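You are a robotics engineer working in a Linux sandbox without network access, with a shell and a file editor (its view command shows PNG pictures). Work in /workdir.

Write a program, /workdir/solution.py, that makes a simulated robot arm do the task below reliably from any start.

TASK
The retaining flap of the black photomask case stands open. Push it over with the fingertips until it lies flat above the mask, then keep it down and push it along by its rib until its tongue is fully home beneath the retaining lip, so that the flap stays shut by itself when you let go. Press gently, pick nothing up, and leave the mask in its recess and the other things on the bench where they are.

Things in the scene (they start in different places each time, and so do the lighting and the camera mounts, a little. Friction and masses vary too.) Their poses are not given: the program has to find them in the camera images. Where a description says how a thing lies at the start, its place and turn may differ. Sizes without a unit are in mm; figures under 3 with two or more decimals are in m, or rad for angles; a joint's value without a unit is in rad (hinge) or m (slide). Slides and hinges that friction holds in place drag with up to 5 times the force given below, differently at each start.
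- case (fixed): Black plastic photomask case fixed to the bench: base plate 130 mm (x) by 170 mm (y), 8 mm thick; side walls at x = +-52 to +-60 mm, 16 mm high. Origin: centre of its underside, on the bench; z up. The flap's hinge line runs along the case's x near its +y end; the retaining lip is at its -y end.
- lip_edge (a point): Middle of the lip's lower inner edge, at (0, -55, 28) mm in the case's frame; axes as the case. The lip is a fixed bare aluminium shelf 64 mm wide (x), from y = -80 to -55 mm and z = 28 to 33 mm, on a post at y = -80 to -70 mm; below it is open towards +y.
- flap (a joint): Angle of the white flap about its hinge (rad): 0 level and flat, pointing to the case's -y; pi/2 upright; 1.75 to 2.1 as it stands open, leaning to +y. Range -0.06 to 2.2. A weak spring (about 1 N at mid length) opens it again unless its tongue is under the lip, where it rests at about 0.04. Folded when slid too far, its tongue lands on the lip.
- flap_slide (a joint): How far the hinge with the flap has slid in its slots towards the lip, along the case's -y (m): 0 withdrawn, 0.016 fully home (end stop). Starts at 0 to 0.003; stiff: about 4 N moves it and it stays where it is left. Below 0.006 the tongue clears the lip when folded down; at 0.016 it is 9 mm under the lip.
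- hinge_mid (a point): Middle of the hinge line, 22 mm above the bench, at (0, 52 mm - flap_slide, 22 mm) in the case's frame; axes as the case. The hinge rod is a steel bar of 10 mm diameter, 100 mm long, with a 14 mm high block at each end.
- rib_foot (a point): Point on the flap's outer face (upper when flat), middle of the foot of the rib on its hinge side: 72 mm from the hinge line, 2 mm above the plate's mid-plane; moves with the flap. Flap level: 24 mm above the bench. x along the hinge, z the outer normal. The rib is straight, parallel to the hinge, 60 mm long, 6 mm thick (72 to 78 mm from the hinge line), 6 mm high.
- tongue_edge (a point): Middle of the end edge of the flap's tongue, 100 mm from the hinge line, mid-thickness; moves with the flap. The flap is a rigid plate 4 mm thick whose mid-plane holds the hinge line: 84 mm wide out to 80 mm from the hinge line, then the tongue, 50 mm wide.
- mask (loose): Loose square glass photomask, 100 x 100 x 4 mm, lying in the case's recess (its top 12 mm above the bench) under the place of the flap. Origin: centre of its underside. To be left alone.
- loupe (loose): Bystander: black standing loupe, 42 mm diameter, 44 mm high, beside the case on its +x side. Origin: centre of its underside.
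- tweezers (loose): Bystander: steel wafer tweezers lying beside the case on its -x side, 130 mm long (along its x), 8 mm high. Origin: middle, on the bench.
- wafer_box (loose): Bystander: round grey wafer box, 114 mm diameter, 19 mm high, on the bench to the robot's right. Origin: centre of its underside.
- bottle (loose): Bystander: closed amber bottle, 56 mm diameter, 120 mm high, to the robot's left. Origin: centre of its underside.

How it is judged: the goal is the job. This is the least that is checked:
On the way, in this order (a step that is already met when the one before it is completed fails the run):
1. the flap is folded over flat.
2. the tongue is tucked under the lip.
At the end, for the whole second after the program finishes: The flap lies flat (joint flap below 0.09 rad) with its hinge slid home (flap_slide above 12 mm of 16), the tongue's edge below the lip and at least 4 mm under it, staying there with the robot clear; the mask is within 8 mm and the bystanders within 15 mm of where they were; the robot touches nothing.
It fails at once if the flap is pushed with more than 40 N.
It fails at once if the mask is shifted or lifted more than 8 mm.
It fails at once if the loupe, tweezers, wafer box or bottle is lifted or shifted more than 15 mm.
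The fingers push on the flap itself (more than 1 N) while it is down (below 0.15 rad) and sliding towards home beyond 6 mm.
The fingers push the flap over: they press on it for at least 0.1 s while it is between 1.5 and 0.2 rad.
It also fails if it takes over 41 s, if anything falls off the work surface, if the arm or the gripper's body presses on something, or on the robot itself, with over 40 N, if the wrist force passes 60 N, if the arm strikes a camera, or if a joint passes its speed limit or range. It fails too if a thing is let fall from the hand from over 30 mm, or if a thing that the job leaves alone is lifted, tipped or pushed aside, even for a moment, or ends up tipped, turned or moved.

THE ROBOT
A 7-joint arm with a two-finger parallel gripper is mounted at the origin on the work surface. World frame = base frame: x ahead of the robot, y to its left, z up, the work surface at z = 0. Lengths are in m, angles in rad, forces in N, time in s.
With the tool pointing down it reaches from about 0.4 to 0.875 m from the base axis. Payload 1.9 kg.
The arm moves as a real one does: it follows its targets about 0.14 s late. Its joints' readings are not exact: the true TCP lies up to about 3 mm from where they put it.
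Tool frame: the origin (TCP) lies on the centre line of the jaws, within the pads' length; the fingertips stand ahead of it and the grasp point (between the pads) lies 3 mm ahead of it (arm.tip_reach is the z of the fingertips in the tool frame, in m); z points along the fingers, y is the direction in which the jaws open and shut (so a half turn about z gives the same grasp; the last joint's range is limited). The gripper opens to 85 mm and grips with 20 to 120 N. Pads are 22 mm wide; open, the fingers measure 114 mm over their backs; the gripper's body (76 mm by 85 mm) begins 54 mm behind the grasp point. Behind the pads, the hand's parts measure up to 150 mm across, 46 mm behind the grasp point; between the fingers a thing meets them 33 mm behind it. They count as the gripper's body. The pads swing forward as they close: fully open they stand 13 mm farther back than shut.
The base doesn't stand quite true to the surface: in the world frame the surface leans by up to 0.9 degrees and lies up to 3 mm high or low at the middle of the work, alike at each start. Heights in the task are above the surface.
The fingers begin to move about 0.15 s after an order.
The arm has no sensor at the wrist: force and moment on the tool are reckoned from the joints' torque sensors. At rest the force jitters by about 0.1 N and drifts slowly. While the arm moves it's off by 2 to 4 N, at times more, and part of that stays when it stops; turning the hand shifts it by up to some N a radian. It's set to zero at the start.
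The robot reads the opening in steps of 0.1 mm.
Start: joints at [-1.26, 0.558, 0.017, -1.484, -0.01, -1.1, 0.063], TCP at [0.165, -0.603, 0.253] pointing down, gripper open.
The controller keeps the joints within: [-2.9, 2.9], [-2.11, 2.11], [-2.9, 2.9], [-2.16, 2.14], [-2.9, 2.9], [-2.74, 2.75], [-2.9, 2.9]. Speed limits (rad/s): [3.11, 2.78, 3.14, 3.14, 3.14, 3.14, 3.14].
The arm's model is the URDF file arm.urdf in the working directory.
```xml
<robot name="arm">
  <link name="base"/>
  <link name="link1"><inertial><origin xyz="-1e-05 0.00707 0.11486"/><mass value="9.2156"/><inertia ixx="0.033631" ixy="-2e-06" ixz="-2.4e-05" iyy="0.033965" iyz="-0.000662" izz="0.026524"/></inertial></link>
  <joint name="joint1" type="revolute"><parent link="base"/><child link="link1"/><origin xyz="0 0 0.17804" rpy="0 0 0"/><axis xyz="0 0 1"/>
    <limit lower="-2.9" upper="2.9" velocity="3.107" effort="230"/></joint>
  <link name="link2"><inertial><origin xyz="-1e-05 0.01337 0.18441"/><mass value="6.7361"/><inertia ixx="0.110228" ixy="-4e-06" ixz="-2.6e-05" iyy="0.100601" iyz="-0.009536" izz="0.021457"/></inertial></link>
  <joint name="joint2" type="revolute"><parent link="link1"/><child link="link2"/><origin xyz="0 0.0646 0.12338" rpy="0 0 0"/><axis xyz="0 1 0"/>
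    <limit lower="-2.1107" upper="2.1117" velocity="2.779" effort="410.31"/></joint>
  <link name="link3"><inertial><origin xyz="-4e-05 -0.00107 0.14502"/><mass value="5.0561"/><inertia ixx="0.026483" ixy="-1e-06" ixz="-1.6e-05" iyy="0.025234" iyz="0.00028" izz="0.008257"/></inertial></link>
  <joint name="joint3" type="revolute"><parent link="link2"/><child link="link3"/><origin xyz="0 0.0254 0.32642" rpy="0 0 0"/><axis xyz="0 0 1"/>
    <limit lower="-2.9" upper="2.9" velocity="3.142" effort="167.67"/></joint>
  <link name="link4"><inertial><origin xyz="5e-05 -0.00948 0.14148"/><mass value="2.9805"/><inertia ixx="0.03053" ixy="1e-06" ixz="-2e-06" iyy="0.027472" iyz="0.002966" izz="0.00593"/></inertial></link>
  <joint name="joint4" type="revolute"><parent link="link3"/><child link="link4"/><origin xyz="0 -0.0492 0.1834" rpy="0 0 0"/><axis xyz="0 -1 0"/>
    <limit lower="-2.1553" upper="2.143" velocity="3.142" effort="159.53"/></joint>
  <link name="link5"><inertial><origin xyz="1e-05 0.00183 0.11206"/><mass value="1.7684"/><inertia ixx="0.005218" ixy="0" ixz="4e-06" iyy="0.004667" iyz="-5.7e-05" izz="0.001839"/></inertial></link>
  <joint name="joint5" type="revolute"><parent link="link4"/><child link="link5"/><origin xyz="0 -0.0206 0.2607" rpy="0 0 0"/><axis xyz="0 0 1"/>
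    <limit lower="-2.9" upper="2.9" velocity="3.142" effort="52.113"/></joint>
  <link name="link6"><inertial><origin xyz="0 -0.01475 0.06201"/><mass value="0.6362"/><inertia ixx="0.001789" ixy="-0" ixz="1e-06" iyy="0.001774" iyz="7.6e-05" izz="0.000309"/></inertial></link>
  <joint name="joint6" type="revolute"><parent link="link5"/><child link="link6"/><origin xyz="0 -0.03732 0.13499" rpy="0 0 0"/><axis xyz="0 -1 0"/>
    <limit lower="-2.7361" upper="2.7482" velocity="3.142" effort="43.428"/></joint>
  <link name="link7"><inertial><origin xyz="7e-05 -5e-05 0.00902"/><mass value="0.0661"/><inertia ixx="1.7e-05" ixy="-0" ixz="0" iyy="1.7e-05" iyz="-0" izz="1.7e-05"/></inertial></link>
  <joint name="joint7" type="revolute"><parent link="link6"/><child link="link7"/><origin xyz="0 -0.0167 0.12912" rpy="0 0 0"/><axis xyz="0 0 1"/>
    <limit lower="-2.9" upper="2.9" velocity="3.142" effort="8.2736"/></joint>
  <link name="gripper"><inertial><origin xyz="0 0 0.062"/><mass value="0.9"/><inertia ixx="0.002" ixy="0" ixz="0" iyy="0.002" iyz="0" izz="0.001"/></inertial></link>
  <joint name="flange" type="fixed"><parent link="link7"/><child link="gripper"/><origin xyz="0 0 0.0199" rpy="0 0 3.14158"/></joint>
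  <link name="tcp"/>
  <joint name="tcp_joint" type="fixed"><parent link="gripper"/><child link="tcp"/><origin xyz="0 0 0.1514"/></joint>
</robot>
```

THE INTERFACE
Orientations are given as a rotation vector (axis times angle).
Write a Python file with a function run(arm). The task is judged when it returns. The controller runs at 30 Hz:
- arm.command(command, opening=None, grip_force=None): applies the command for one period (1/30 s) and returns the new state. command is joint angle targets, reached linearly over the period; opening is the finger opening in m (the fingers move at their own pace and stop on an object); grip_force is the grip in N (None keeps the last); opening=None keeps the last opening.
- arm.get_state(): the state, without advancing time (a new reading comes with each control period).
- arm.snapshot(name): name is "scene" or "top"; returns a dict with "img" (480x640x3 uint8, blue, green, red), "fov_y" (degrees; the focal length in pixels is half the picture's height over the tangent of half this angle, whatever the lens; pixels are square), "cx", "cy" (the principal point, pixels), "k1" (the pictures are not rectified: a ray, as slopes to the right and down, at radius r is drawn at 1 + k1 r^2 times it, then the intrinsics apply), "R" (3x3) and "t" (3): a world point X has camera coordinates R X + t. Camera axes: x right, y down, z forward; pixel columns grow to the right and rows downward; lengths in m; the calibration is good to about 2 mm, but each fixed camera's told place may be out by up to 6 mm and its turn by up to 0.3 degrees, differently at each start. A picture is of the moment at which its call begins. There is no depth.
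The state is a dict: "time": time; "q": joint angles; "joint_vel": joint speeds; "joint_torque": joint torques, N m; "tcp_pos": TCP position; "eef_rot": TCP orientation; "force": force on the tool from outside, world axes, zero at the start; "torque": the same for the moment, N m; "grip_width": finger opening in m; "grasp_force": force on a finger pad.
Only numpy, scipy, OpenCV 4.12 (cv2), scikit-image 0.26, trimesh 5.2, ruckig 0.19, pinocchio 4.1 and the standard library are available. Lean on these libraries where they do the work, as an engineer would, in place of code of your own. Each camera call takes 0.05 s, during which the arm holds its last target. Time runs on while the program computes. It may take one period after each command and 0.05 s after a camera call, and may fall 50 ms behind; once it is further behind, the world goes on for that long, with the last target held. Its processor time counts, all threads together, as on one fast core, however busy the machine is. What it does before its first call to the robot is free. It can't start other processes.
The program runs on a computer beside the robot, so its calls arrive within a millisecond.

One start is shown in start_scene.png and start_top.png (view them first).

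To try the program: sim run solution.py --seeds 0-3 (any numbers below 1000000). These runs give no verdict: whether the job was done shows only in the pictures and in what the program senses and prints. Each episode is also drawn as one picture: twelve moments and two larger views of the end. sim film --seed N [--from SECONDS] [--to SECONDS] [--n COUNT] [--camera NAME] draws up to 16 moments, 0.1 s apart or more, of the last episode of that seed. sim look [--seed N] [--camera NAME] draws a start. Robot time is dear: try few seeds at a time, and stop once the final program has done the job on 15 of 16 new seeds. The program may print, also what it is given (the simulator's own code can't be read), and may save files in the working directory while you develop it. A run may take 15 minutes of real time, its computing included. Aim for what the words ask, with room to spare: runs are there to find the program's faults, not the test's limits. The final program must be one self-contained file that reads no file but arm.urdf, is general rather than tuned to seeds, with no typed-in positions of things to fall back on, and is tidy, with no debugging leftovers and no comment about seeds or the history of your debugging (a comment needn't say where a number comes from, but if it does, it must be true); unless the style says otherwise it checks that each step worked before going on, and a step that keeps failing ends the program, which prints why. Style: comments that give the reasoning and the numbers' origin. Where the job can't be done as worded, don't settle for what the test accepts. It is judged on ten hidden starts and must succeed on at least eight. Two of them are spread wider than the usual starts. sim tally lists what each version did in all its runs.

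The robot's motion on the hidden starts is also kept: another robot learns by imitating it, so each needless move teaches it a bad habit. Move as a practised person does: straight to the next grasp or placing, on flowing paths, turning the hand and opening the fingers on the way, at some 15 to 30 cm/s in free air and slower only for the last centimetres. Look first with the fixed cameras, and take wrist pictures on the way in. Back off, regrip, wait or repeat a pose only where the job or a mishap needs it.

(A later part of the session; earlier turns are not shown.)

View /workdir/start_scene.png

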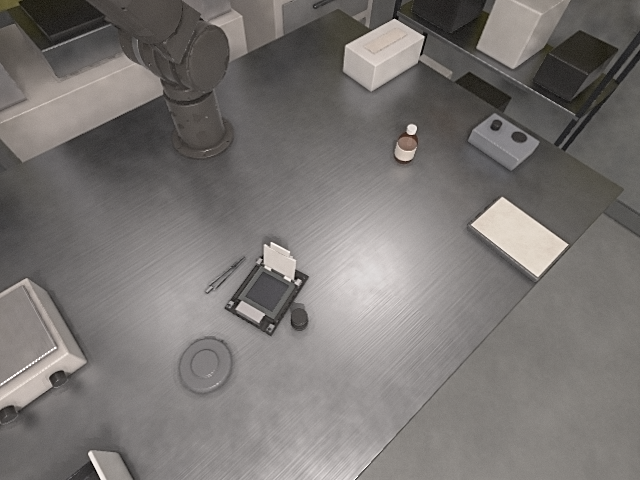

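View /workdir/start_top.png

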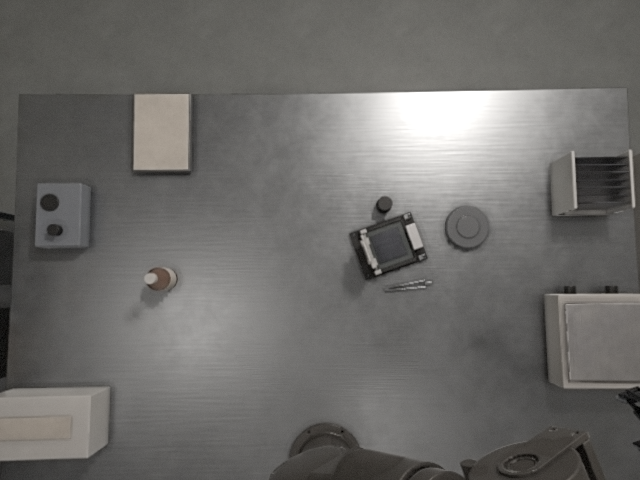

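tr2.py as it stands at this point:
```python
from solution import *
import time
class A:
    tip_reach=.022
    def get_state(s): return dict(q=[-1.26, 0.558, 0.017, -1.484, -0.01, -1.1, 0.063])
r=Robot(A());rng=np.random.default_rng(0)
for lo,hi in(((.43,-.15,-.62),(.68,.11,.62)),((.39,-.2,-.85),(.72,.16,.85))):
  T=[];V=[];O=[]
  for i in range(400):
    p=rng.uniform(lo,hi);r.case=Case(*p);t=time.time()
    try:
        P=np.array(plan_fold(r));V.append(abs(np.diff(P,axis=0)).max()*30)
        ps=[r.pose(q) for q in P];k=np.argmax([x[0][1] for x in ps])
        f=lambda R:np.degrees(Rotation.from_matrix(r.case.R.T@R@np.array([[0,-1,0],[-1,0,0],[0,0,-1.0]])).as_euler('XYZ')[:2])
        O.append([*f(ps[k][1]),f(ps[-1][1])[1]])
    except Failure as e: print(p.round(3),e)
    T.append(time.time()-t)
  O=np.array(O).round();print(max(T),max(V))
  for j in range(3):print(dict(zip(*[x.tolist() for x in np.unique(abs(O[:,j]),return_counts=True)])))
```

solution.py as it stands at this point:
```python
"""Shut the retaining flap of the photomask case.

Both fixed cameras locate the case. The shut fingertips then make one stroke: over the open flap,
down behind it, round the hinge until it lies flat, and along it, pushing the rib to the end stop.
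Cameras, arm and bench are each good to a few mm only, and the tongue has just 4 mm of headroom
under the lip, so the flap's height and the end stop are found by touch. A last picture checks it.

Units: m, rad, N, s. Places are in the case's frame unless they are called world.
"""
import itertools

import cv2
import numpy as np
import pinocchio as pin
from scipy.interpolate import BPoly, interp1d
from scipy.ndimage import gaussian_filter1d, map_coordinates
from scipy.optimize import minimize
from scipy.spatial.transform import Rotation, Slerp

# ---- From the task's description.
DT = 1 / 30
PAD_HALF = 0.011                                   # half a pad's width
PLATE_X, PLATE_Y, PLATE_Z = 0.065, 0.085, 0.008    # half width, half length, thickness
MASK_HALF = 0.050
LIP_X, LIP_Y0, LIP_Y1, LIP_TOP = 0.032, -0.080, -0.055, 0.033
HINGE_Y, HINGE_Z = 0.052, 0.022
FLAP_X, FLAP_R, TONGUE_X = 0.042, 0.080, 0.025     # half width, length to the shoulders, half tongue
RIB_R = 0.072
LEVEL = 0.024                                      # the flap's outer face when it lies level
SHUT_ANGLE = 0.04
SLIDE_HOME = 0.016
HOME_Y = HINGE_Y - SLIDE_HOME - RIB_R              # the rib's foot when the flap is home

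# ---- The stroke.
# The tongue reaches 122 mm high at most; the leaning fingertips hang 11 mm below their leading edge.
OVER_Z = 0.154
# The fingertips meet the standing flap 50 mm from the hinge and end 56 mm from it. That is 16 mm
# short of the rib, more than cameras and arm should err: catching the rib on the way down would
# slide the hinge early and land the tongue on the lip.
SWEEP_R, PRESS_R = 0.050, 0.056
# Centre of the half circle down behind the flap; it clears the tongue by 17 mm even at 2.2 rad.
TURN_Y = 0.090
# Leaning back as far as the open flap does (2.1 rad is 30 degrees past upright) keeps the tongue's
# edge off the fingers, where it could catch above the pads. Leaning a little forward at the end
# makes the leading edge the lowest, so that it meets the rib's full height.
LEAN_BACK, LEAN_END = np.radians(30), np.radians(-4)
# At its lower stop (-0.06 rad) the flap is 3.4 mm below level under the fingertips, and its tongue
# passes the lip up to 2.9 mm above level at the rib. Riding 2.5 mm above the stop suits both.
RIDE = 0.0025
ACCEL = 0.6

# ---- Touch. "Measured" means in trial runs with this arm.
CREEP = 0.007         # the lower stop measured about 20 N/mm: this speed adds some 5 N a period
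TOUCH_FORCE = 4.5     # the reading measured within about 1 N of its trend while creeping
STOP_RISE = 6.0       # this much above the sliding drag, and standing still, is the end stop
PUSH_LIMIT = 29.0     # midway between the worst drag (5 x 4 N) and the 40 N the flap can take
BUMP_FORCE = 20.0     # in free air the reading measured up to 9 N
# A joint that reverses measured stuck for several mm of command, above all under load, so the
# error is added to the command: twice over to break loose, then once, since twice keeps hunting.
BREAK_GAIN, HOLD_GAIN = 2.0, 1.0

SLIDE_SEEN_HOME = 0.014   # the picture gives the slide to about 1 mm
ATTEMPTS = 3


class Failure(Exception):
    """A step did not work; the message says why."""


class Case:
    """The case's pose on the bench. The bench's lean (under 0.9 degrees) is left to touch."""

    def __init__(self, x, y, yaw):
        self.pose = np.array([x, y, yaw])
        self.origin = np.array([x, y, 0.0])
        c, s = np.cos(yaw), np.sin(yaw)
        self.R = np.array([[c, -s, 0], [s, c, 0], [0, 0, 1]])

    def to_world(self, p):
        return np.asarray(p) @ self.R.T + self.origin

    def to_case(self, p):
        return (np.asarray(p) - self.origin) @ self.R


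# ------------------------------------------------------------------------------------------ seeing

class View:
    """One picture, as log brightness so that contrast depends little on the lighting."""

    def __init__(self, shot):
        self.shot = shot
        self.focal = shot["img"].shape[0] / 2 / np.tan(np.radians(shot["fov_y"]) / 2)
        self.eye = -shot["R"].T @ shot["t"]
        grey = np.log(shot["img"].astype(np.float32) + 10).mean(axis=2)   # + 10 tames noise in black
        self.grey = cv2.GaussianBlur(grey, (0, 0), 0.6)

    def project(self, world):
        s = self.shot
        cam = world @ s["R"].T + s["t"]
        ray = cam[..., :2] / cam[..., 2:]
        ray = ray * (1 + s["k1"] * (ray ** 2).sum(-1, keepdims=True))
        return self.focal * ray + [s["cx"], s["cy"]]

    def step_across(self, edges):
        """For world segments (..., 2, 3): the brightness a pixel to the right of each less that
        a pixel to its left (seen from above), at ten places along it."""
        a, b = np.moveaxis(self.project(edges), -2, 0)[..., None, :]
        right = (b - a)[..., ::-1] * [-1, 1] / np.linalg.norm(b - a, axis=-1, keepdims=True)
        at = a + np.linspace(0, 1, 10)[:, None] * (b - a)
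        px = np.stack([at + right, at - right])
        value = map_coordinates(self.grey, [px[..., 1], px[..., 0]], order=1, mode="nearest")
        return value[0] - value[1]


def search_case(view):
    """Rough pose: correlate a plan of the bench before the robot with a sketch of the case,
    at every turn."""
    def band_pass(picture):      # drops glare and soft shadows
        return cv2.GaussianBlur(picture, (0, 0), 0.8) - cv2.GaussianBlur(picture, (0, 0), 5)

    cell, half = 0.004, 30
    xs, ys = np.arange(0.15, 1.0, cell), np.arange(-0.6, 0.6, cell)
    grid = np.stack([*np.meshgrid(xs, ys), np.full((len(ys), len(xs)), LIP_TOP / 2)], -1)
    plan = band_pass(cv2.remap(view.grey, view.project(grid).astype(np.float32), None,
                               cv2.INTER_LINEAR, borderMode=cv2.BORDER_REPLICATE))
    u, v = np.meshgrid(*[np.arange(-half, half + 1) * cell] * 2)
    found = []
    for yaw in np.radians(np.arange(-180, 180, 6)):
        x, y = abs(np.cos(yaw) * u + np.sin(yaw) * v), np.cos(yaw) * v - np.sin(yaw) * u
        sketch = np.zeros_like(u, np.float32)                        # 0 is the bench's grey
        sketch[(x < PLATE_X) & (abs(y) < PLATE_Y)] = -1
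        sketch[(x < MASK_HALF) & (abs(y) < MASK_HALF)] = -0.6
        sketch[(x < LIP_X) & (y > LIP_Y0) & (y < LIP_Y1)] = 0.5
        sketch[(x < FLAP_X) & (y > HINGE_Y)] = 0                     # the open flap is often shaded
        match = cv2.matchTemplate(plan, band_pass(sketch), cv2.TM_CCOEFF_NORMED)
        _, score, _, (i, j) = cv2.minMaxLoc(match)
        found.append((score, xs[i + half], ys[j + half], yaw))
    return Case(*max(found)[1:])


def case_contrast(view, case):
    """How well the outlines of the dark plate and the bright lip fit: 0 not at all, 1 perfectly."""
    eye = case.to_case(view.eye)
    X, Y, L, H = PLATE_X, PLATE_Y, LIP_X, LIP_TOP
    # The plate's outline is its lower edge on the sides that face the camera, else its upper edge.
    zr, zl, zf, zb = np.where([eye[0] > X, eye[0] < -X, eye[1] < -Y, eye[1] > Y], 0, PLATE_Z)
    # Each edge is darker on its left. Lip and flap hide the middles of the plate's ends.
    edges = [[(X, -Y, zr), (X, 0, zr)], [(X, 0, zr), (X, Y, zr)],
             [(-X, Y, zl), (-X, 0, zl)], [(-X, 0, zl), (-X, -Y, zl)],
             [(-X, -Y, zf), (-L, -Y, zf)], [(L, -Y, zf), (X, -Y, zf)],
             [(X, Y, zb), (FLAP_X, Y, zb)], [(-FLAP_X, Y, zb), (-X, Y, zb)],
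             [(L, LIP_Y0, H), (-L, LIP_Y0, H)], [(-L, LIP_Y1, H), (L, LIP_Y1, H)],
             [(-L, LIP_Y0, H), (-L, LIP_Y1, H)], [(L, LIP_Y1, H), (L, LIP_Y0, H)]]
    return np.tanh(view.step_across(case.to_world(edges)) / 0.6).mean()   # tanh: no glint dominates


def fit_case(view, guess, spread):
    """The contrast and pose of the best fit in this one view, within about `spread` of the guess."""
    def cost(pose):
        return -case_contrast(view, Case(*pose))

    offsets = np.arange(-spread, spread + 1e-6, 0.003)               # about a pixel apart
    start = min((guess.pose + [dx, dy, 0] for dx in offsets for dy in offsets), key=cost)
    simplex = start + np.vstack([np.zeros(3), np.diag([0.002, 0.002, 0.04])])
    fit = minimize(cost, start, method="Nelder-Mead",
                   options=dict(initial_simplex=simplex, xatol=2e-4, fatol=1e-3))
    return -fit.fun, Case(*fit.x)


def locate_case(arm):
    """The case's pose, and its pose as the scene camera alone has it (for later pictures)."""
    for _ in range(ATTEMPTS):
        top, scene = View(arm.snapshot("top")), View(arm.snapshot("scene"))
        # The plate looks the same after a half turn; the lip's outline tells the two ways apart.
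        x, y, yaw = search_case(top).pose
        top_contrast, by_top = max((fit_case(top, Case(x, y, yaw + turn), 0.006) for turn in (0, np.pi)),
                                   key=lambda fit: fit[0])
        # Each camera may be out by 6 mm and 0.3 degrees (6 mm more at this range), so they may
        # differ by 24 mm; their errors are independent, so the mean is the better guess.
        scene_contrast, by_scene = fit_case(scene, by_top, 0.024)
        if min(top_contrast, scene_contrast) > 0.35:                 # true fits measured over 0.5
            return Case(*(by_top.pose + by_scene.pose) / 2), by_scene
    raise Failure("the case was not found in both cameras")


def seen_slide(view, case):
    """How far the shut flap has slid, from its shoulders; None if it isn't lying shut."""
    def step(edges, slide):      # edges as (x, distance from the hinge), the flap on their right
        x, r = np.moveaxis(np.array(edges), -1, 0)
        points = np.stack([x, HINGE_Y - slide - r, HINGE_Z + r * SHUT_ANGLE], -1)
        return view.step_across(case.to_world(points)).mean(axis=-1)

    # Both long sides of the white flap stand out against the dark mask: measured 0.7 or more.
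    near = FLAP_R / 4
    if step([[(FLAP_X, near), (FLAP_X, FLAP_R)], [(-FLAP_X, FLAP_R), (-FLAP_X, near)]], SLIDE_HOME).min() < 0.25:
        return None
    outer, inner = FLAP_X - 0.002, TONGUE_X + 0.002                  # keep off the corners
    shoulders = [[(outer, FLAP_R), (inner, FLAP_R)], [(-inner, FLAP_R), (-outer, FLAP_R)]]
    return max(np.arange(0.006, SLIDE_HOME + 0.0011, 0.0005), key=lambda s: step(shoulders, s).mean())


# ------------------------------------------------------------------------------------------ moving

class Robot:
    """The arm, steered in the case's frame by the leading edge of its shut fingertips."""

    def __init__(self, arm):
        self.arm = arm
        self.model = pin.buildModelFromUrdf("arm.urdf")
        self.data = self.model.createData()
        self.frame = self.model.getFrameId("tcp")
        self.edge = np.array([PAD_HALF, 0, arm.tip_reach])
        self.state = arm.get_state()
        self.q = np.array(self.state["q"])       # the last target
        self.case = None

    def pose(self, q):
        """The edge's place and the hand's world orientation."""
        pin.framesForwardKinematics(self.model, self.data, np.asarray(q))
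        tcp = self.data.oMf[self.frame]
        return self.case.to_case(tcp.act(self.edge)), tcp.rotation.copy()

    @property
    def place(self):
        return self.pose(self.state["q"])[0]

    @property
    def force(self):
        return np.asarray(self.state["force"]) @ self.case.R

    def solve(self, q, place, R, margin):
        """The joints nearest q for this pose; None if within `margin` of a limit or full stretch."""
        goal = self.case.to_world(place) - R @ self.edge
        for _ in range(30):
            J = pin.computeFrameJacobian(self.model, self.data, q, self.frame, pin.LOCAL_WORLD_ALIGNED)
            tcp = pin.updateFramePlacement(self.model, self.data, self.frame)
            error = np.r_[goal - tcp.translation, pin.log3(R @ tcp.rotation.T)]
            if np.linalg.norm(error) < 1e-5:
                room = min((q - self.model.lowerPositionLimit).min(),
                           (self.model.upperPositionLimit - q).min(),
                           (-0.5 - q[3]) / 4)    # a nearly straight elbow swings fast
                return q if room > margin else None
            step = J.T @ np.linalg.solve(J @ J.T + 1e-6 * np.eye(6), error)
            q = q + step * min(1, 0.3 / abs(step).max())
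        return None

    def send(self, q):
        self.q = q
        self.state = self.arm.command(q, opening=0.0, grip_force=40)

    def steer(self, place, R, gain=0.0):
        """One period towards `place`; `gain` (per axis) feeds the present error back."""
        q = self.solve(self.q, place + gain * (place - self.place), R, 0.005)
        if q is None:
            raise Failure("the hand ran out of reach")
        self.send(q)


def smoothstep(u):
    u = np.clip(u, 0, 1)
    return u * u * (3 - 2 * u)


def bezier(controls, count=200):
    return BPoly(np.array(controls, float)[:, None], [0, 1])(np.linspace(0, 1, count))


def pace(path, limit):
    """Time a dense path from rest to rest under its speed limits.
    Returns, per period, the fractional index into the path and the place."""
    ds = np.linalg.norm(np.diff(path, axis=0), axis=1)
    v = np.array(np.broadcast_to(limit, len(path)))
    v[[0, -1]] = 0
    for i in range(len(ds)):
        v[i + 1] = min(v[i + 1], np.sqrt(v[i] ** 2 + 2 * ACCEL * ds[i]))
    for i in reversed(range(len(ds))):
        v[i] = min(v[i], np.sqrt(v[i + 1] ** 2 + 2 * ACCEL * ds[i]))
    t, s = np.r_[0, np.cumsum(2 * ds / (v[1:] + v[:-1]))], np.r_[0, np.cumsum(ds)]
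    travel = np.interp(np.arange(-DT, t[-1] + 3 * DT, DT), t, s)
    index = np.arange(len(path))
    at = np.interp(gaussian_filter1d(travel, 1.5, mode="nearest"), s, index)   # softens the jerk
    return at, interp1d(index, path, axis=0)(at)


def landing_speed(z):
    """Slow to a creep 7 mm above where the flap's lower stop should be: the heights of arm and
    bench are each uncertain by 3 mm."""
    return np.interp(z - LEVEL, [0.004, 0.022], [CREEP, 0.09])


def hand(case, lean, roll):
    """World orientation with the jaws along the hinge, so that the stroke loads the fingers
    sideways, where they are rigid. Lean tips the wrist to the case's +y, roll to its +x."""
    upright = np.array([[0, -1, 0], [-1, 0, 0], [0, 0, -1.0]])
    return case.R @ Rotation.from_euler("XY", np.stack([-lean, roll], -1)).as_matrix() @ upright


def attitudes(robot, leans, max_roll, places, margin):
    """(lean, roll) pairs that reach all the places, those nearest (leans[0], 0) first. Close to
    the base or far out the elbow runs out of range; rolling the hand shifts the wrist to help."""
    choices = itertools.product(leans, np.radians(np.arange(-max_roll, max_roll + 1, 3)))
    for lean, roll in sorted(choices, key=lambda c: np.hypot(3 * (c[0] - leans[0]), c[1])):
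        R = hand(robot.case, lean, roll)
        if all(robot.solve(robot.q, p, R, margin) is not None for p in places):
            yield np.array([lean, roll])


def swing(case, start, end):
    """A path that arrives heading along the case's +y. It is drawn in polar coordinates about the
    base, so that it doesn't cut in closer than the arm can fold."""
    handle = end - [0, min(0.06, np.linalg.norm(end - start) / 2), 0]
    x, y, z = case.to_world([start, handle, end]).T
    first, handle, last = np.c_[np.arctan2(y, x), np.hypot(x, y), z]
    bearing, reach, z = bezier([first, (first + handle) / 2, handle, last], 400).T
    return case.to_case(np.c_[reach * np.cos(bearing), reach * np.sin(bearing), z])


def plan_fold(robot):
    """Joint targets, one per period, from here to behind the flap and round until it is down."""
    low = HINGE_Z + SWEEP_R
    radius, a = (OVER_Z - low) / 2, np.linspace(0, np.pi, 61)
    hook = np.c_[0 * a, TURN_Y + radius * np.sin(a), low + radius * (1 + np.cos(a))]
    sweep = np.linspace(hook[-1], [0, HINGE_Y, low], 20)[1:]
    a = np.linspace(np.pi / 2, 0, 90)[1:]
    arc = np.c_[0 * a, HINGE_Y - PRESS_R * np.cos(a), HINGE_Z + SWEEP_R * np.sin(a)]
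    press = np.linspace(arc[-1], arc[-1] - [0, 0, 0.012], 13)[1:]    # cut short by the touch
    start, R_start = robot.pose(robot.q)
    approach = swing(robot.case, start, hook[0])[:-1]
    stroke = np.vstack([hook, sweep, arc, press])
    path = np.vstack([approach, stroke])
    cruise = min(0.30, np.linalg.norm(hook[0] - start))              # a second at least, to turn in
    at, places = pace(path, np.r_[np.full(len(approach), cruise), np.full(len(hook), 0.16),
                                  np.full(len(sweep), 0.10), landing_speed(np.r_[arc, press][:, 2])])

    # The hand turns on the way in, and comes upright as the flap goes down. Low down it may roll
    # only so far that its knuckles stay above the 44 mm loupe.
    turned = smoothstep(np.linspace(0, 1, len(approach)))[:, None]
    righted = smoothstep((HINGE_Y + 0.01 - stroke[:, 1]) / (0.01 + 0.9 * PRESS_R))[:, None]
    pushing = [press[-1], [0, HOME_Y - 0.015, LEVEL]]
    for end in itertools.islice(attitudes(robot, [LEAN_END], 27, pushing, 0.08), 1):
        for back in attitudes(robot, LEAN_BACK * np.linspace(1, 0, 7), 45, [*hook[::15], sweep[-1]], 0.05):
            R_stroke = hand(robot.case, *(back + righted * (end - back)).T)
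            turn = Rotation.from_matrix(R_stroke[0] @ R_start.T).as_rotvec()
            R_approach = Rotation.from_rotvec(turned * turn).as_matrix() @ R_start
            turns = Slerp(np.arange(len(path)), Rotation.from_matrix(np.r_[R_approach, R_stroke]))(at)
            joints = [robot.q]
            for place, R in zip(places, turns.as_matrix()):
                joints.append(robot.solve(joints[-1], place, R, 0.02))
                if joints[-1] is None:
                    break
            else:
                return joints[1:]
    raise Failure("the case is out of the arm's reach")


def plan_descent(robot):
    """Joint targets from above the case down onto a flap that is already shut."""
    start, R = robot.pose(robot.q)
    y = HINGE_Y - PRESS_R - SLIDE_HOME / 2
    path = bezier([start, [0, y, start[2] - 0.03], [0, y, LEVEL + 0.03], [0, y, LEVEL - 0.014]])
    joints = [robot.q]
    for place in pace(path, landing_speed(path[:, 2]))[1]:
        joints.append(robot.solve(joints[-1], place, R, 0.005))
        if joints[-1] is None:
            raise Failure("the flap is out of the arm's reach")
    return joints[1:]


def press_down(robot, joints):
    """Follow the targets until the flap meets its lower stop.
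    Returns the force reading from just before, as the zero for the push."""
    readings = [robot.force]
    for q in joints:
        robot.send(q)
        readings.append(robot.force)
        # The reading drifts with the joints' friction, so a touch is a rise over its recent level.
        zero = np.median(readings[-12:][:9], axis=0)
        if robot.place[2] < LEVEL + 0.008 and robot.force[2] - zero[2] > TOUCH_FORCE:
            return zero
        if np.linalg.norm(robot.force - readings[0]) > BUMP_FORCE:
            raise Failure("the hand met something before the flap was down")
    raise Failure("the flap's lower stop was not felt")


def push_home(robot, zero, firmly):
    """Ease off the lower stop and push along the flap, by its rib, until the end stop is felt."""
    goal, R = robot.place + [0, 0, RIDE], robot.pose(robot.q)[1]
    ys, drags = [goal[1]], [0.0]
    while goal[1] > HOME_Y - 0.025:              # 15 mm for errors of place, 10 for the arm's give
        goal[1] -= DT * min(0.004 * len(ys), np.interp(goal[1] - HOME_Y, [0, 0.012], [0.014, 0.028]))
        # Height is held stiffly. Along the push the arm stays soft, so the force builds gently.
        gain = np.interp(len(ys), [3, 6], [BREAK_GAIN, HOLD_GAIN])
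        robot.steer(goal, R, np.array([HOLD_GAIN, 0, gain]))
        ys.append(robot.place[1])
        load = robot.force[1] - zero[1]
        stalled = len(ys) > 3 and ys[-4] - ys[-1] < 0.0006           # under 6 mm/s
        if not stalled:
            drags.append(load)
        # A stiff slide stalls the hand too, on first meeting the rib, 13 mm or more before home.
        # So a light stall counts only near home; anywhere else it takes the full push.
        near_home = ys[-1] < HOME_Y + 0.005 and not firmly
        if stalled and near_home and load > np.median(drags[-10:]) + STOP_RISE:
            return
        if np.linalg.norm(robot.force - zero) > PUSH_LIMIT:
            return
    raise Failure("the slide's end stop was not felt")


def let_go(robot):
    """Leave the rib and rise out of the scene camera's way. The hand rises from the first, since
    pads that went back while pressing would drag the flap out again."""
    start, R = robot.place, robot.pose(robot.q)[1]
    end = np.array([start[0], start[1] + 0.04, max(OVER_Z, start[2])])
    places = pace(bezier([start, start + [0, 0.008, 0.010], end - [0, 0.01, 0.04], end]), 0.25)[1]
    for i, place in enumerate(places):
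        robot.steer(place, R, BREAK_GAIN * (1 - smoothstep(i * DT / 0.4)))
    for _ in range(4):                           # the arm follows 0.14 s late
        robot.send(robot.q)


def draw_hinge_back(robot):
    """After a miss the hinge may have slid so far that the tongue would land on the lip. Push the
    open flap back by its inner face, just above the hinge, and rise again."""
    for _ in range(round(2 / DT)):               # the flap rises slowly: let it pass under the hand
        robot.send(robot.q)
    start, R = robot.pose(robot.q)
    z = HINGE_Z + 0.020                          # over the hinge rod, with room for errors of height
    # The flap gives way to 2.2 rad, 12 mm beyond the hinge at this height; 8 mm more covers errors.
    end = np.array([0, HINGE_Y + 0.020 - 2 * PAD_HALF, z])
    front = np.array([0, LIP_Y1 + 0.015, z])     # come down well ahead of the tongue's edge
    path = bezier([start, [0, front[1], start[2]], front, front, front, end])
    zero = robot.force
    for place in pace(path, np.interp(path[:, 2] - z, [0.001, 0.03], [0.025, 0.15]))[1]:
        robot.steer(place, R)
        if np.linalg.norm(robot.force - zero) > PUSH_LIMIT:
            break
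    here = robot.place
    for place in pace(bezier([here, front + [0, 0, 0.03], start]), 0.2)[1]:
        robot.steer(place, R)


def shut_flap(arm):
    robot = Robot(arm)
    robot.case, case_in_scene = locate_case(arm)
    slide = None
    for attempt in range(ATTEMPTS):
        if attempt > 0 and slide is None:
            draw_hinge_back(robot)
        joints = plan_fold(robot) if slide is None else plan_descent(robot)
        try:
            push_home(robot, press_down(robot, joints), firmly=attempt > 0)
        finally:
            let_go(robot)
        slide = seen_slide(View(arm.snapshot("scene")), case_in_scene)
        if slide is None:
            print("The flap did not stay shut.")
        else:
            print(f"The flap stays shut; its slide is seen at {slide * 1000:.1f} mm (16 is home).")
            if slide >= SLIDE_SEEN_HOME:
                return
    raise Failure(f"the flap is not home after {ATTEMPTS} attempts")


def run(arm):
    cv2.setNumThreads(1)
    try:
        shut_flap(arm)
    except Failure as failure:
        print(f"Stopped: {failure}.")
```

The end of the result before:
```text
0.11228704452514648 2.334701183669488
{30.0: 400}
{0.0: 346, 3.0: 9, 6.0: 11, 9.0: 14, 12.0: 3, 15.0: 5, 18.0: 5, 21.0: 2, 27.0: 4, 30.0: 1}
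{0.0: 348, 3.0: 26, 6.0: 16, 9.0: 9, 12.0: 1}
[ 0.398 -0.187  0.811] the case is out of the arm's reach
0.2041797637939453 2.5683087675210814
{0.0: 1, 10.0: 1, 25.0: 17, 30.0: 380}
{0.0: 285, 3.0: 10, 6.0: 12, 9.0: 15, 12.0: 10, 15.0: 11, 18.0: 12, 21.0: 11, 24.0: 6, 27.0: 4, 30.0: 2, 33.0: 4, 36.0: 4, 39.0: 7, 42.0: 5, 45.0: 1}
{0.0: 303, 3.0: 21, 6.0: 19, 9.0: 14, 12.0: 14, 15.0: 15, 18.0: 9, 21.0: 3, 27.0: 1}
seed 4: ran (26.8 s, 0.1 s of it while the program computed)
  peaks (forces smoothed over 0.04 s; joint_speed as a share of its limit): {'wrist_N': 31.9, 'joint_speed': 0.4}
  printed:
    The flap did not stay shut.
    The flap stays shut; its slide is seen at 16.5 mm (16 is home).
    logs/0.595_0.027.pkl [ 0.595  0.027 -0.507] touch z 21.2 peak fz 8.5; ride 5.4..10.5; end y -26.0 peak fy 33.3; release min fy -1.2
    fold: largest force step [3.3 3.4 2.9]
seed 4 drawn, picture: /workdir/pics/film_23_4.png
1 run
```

```bash
cd /workdir; python3 - <<'E'
s=open('solution.py').read()
def rep(a,b):
    global s
    assert s.count(a)==1,a
    s=s.replace(a,b)
rep("""            else:
                return joints[1:]
""","""            else:
                return within_joint_speed(np.array(joints))
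""")
rep('''def landing_speed''','''def within_joint_speed(joints):
    """The targets after the first, slowed wherever a joint would pass JOINT_SPEED."""
    periods = np.maximum(1, abs(np.diff(joints, axis=0)).max(axis=1) / (JOINT_SPEED * DT))
    ticks = np.r_[0, np.cumsum(periods)]
    return interp1d(ticks, joints, axis=0)(np.arange(1, ticks[-1]))


def landing_speed''')
rep("ACCEL = 0.6\n","ACCEL = 0.6           # full speed in half a second\nJOINT_SPEED = 1.8     # two thirds of the lowest limit\n")
rep("PUSH_LIMIT = 29.0     # midway between the worst drag (5 x 4 N) and the 40 N the flap can take",
    "PUSH_LIMIT = 28.0     # over the worst drag (5 x 4 N); with overshoot still under the flap's 40 N")
open('solution.py','w').write(s)
E
python3 tr2.py | grep -v '{'; cat solution.py > f3.py; cat >> f3.py <<'E'
def attitudes(robot, leans, max_roll, places, margin):
    yield np.array([leans[0], np.radians(max_roll-3)])
E
cat dev_tail.py >> f3.py; sim run f3.py --seeds 5
```

```text
0.11603832244873047 1.8000000000000234
[ 0.398 -0.187  0.811] the case is out of the arm's reach
0.24039125442504883 1.8000000000000234
seed 5: stopped at 0.10 s: the program stopped with an error, or used up its computing time (0.1 s)
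  peaks (forces smoothed over 0.04 s; joint_speed as a share of its limit): {'wrist_N': 0.13, 'joint_speed': 0.0}
  printed:
    Traceback (most recent call last):
      File "/workdir/f3.py", line 502, in run
        A=np.array(L);f='logs/%.3f_%.3f.pkl'%tuple(info['case'][:2])
                                                   ~~~~^^^^^^^^
    KeyError: 'case'
    Stopped: the case is out of the arm's reach.
1 run
```

```bash
cd /workdir; sim run f3.py --seeds 2 && sim film --seed 2 --from 3.2 --to 8.5 --n 12 --camera scene
```

```text
seed 2: ran (10.36 s, 0.11 s of it while the program computed)
  peaks (forces smoothed over 0.04 s; joint_speed as a share of its limit): {'wrist_N': 20.53, 'joint_speed': 0.37}
  printed:
    The flap stays shut; its slide is seen at 17.0 mm (16 is home).
    logs/0.442_-0.135.pkl [ 0.442 -0.135 -0.495] touch z 25.4 peak fz 9.4; ride 1.8..2.8; end y -39.3 peak fy 22.9; release min fy 0.6
    fold: largest force step [4.1 4.  2.5]
seed 2 drawn, picture: /workdir/pics/film_25_2.png
1 run
picture: /workdir/pics/part_1_2.png
```

View /workdir/pics/part_1_2.png

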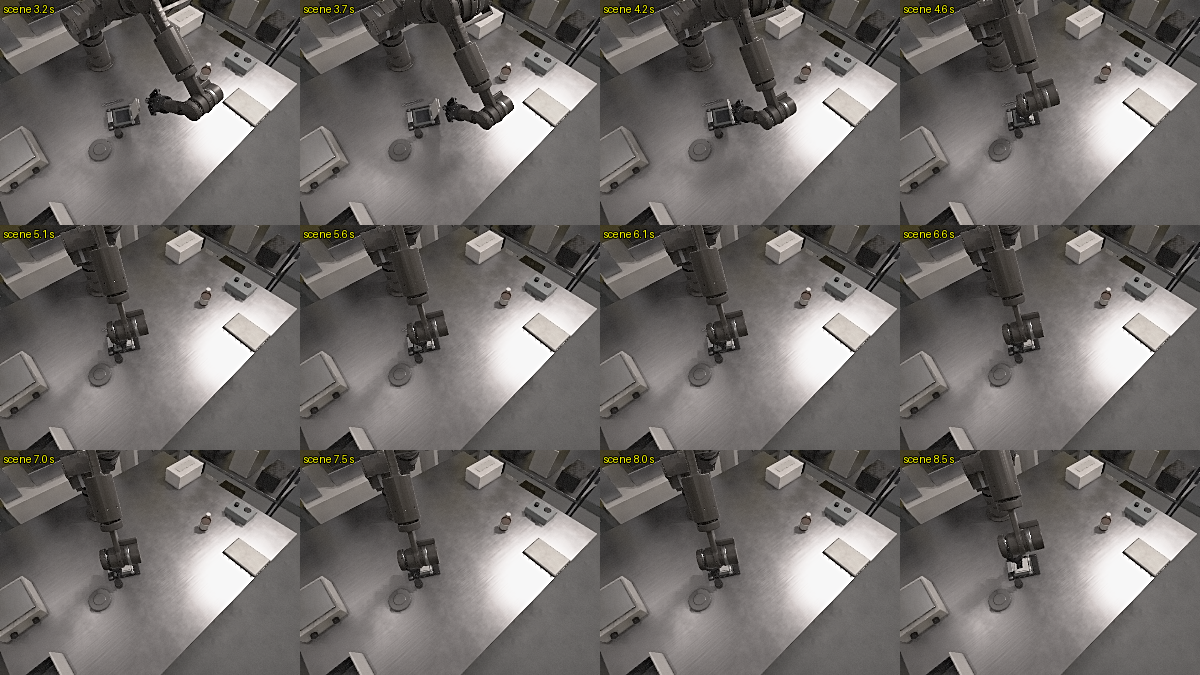

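```bash
cd /workdir; python3 - <<'E'
s=open('solution.py').read()
def rep(a,b):
    global s
    assert s.count(a)==1,a
    s=s.replace(a,b)
a=s.index("    start, R_start = robot.pose(robot.q)\n    approach");b=s.index("def plan_descent")
s=s[:a]+'''    stroke = np.vstack([hook, sweep, arc, press])
    speeds = np.r_[np.full(len(hook), 0.16), np.full(len(sweep), 0.10), landing_speed(np.r_[arc, press][:, 2])]

    # Down on the flap the hand may roll only so far that its knuckles stay above the 44 mm loupe.
    end = next(attitudes(robot, [LEAN_END], 27, [press[-1], [0, HOME_Y - 0.015, LEVEL]], 0.08), None)
    if end is None:
        raise Failure("the case is out of the arm's reach")
    stroke[:, 2] += TIP_HALF * abs(np.sin(end[1]))                   # a rolled tip's corner hangs lower

    start, R_start = robot.pose(robot.q)
    approach = swing(robot.case, start, stroke[0])[:-1]
    cruise = min(0.30, np.linalg.norm(stroke[0] - start))            # a second at least, to turn in
    path = np.vstack([approach, stroke])
    at, places = pace(path, np.r_[np.full(len(approach), cruise), speeds])

    # The hand turns on the way in, and comes upright as the flap goes down.
    turned = smoothstep(np.linspace(0, 1, len(approach)))[:, None]
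    righted = smoothstep((HINGE_Y + 0.01 - stroke[:, 1]) / (0.01 + 0.9 * PRESS_R))[:, None]
    for back in attitudes(robot, LEAN_BACK * np.linspace(1, 0, 7), 45, [*hook[::15], sweep[-1]], 0.05):
        R_stroke = hand(robot.case, *(back + righted * (end - back)).T)
        turn = Rotation.from_matrix(R_stroke[0] @ R_start.T).as_rotvec()
        R_approach = Rotation.from_rotvec(turned * turn).as_matrix() @ R_start
        turns = Slerp(np.arange(len(path)), Rotation.from_matrix(np.r_[R_approach, R_stroke]))(at)
        joints = [robot.q]
        for place, R in zip(places, turns.as_matrix()):
            joints.append(robot.solve(joints[-1], place, R, 0.02))
            if joints[-1] is None:
                break
        else:
            return within_joint_speed(np.array(joints))
    raise Failure("the space behind the flap is out of the arm's reach")


'''+s[b:]
rep("ACCEL = 0.6 ","TIP_HALF = 0.007      # half the shut fingertips' thickness, from the touch height of a rolled hand\nACCEL = 0.6 ")
rep("ATTEMPTS = 3\n","ATTEMPTS = 3\nLAST_START = 23.0         # a further attempt measured up to 16 s, and 41 s are allowed\n")
rep("""                return
    raise Failure(f"the flap is not home after {ATTEMPTS} attempts")""","""                return
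        if robot.state["time"] > LAST_START:
            break
    raise Failure(f"the flap is not home after {attempt + 1} attempts")""")
rep("def shut_flap(arm):\n",'def shut_flap(arm):\n    """Fold, push home, let go and look; redo only what the picture shows is left to do."""\n')
rep("hang 11 mm below their leading edge.","hang 11 mm below their leading edge,\n# which leaves some 20 mm.")
open('solution.py','w').write(s)
E
python3 tr2.py | grep -v '{'; sed -n 1,70p solution.py; cat solution.py dev_tail.py > dev.py; sim run dev.py --seeds 9; sim run dev.py --seeds 1
```

```text
0.12113022804260254 1.8000000000000234
[ 0.398 -0.187  0.811] the space behind the flap is out of the arm's reach
0.1854546070098877 1.8000000000000234
"""Shut the retaining flap of the photomask case.

Both fixed cameras locate the case. The shut fingertips then make one stroke: over the open flap,
down behind it, round the hinge until it lies flat, and along it, pushing the rib to the end stop.
Cameras, arm and bench are each good to a few mm only, and the tongue has just 4 mm of headroom
under the lip, so the flap's height and the end stop are found by touch. A last picture checks it.

Units: m, rad, N, s. Places are in the case's frame unless they are called world.
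"""
import itertools

import cv2
import numpy as np
import pinocchio as pin
from scipy.interpolate import BPoly, interp1d
from scipy.ndimage import gaussian_filter1d, map_coordinates
from scipy.optimize import minimize
from scipy.spatial.transform import Rotation, Slerp

# ---- From the task's description.
DT = 1 / 30
PAD_HALF = 0.011                                   # half a pad's width
PLATE_X, PLATE_Y, PLATE_Z = 0.065, 0.085, 0.008    # half width, half length, thickness
MASK_HALF = 0.050
LIP_X, LIP_Y0, LIP_Y1, LIP_TOP = 0.032, -0.080, -0.055, 0.033
HINGE_Y, HINGE_Z = 0.052, 0.022
FLAP_X, FLAP_R, TONGUE_X = 0.042, 0.080, 0.025     # half width, length to the shoulders, half tongue
RIB_R = 0.072
LEVEL = 0.024                                      # the flap's outer face when it lies level
SHUT_ANGLE = 0.04
SLIDE_HOME = 0.016
HOME_Y = HINGE_Y - SLIDE_HOME - RIB_R              # the rib's foot when the flap is home

# ---- The stroke.
# The tongue reaches 122 mm high at most; the leaning fingertips hang 11 mm below their leading edge,
# which leaves some 20 mm.
OVER_Z = 0.154
# The fingertips meet the standing flap 50 mm from the hinge and end 56 mm from it. That is 16 mm
# short of the rib, more than cameras and arm should err: catching the rib on the way down would
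# slide the hinge early and land the tongue on the lip.
SWEEP_R, PRESS_R = 0.050, 0.056
# Centre of the half circle down behind the flap; it clears the tongue by 17 mm even at 2.2 rad.
TURN_Y = 0.090
# Leaning back as far as the open flap does (2.1 rad is 30 degrees past upright) keeps the tongue's
# edge off the fingers, where it could catch above the pads. Leaning a little forward at the end
# makes the leading edge the lowest, so that it meets the rib's full height.
LEAN_BACK, LEAN_END = np.radians(30), np.radians(-4)
# At its lower stop (-0.06 rad) the flap is 3.4 mm below level under the fingertips, and its tongue
# passes the lip up to 2.9 mm above level at the rib. Riding 2.5 mm above the stop suits both.
RIDE = 0.0025
TIP_HALF = 0.007      # half the shut fingertips' thickness, from the touch height of a rolled hand
ACCEL = 0.6           # full speed in half a second
JOINT_SPEED = 1.8     # two thirds of the lowest limit

# ---- Touch. "Measured" means in trial runs with this arm.
CREEP = 0.007         # the lower stop measured about 20 N/mm: this speed adds some 5 N a period
TOUCH_FORCE = 4.5     # the reading measured within about 1 N of its trend while creeping
STOP_RISE = 6.0       # this much above the sliding drag, and standing still, is the end stop
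PUSH_LIMIT = 28.0     # over the worst drag (5 x 4 N); with overshoot still under the flap's 40 N
BUMP_FORCE = 20.0     # in free air the reading measured up to 9 N
# A joint that reverses measured stuck for several mm of command, above all under load, so the
# error is added to the command: twice over to break loose, then once, since twice keeps hunting.
BREAK_GAIN, HOLD_GAIN = 2.0, 1.0

SLIDE_SEEN_HOME = 0.014   # the picture gives the slide to about 1 mm
ATTEMPTS = 3
LAST_START = 23.0         # a further attempt measured up to 16 s, and 41 s are allowed


class Failure(Exception):
seed 9: ran (12.01 s, 0.09 s of it while the program computed)
  peaks (forces smoothed over 0.04 s; joint_speed as a share of its limit): {'wrist_N': 20.0, 'joint_speed': 0.47}
  printed:
    The flap stays shut; its slide is seen at 14.0 mm (16 is home).
    logs/0.603_0.061.pkl [0.603 0.061 0.331] touch z 21.1 peak fz 10.3; ride 2.0..4.0; end y -37.8 peak fy 24.1; release min fy 0.1
    fold: largest force step [3.3 4.5 1.7]
seed 9 drawn, picture: /workdir/pics/film_26_9.png
1 run
seed 1: ran (23.57 s, 0.08 s of it while the program computed)
  peaks (forces smoothed over 0.04 s; joint_speed as a share of its limit): {'wrist_N': 27.26, 'joint_speed': 0.58}
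  printed:
    The flap stays shut; its slide is seen at 13.5 mm (16 is home).
    The flap stays shut; its slide is seen at 13.5 mm (16 is home).
    The flap stays shut; its slide is seen at 13.5 mm (16 is home).
    Stopped: the flap is not home after 3 attempts.
    logs/0.501_-0.014.pkl [ 0.501 -0.014  0.54 ] touch z 21.8 peak fz 11.9; ride 1.9..3.5; end y -39.3 peak fy 20.4; release min fy -3.9
    fold: largest force step [3.7 4.8 3. ]
seed 1 drawn, picture: /workdir/pics/film_27_1.png
1 run
```

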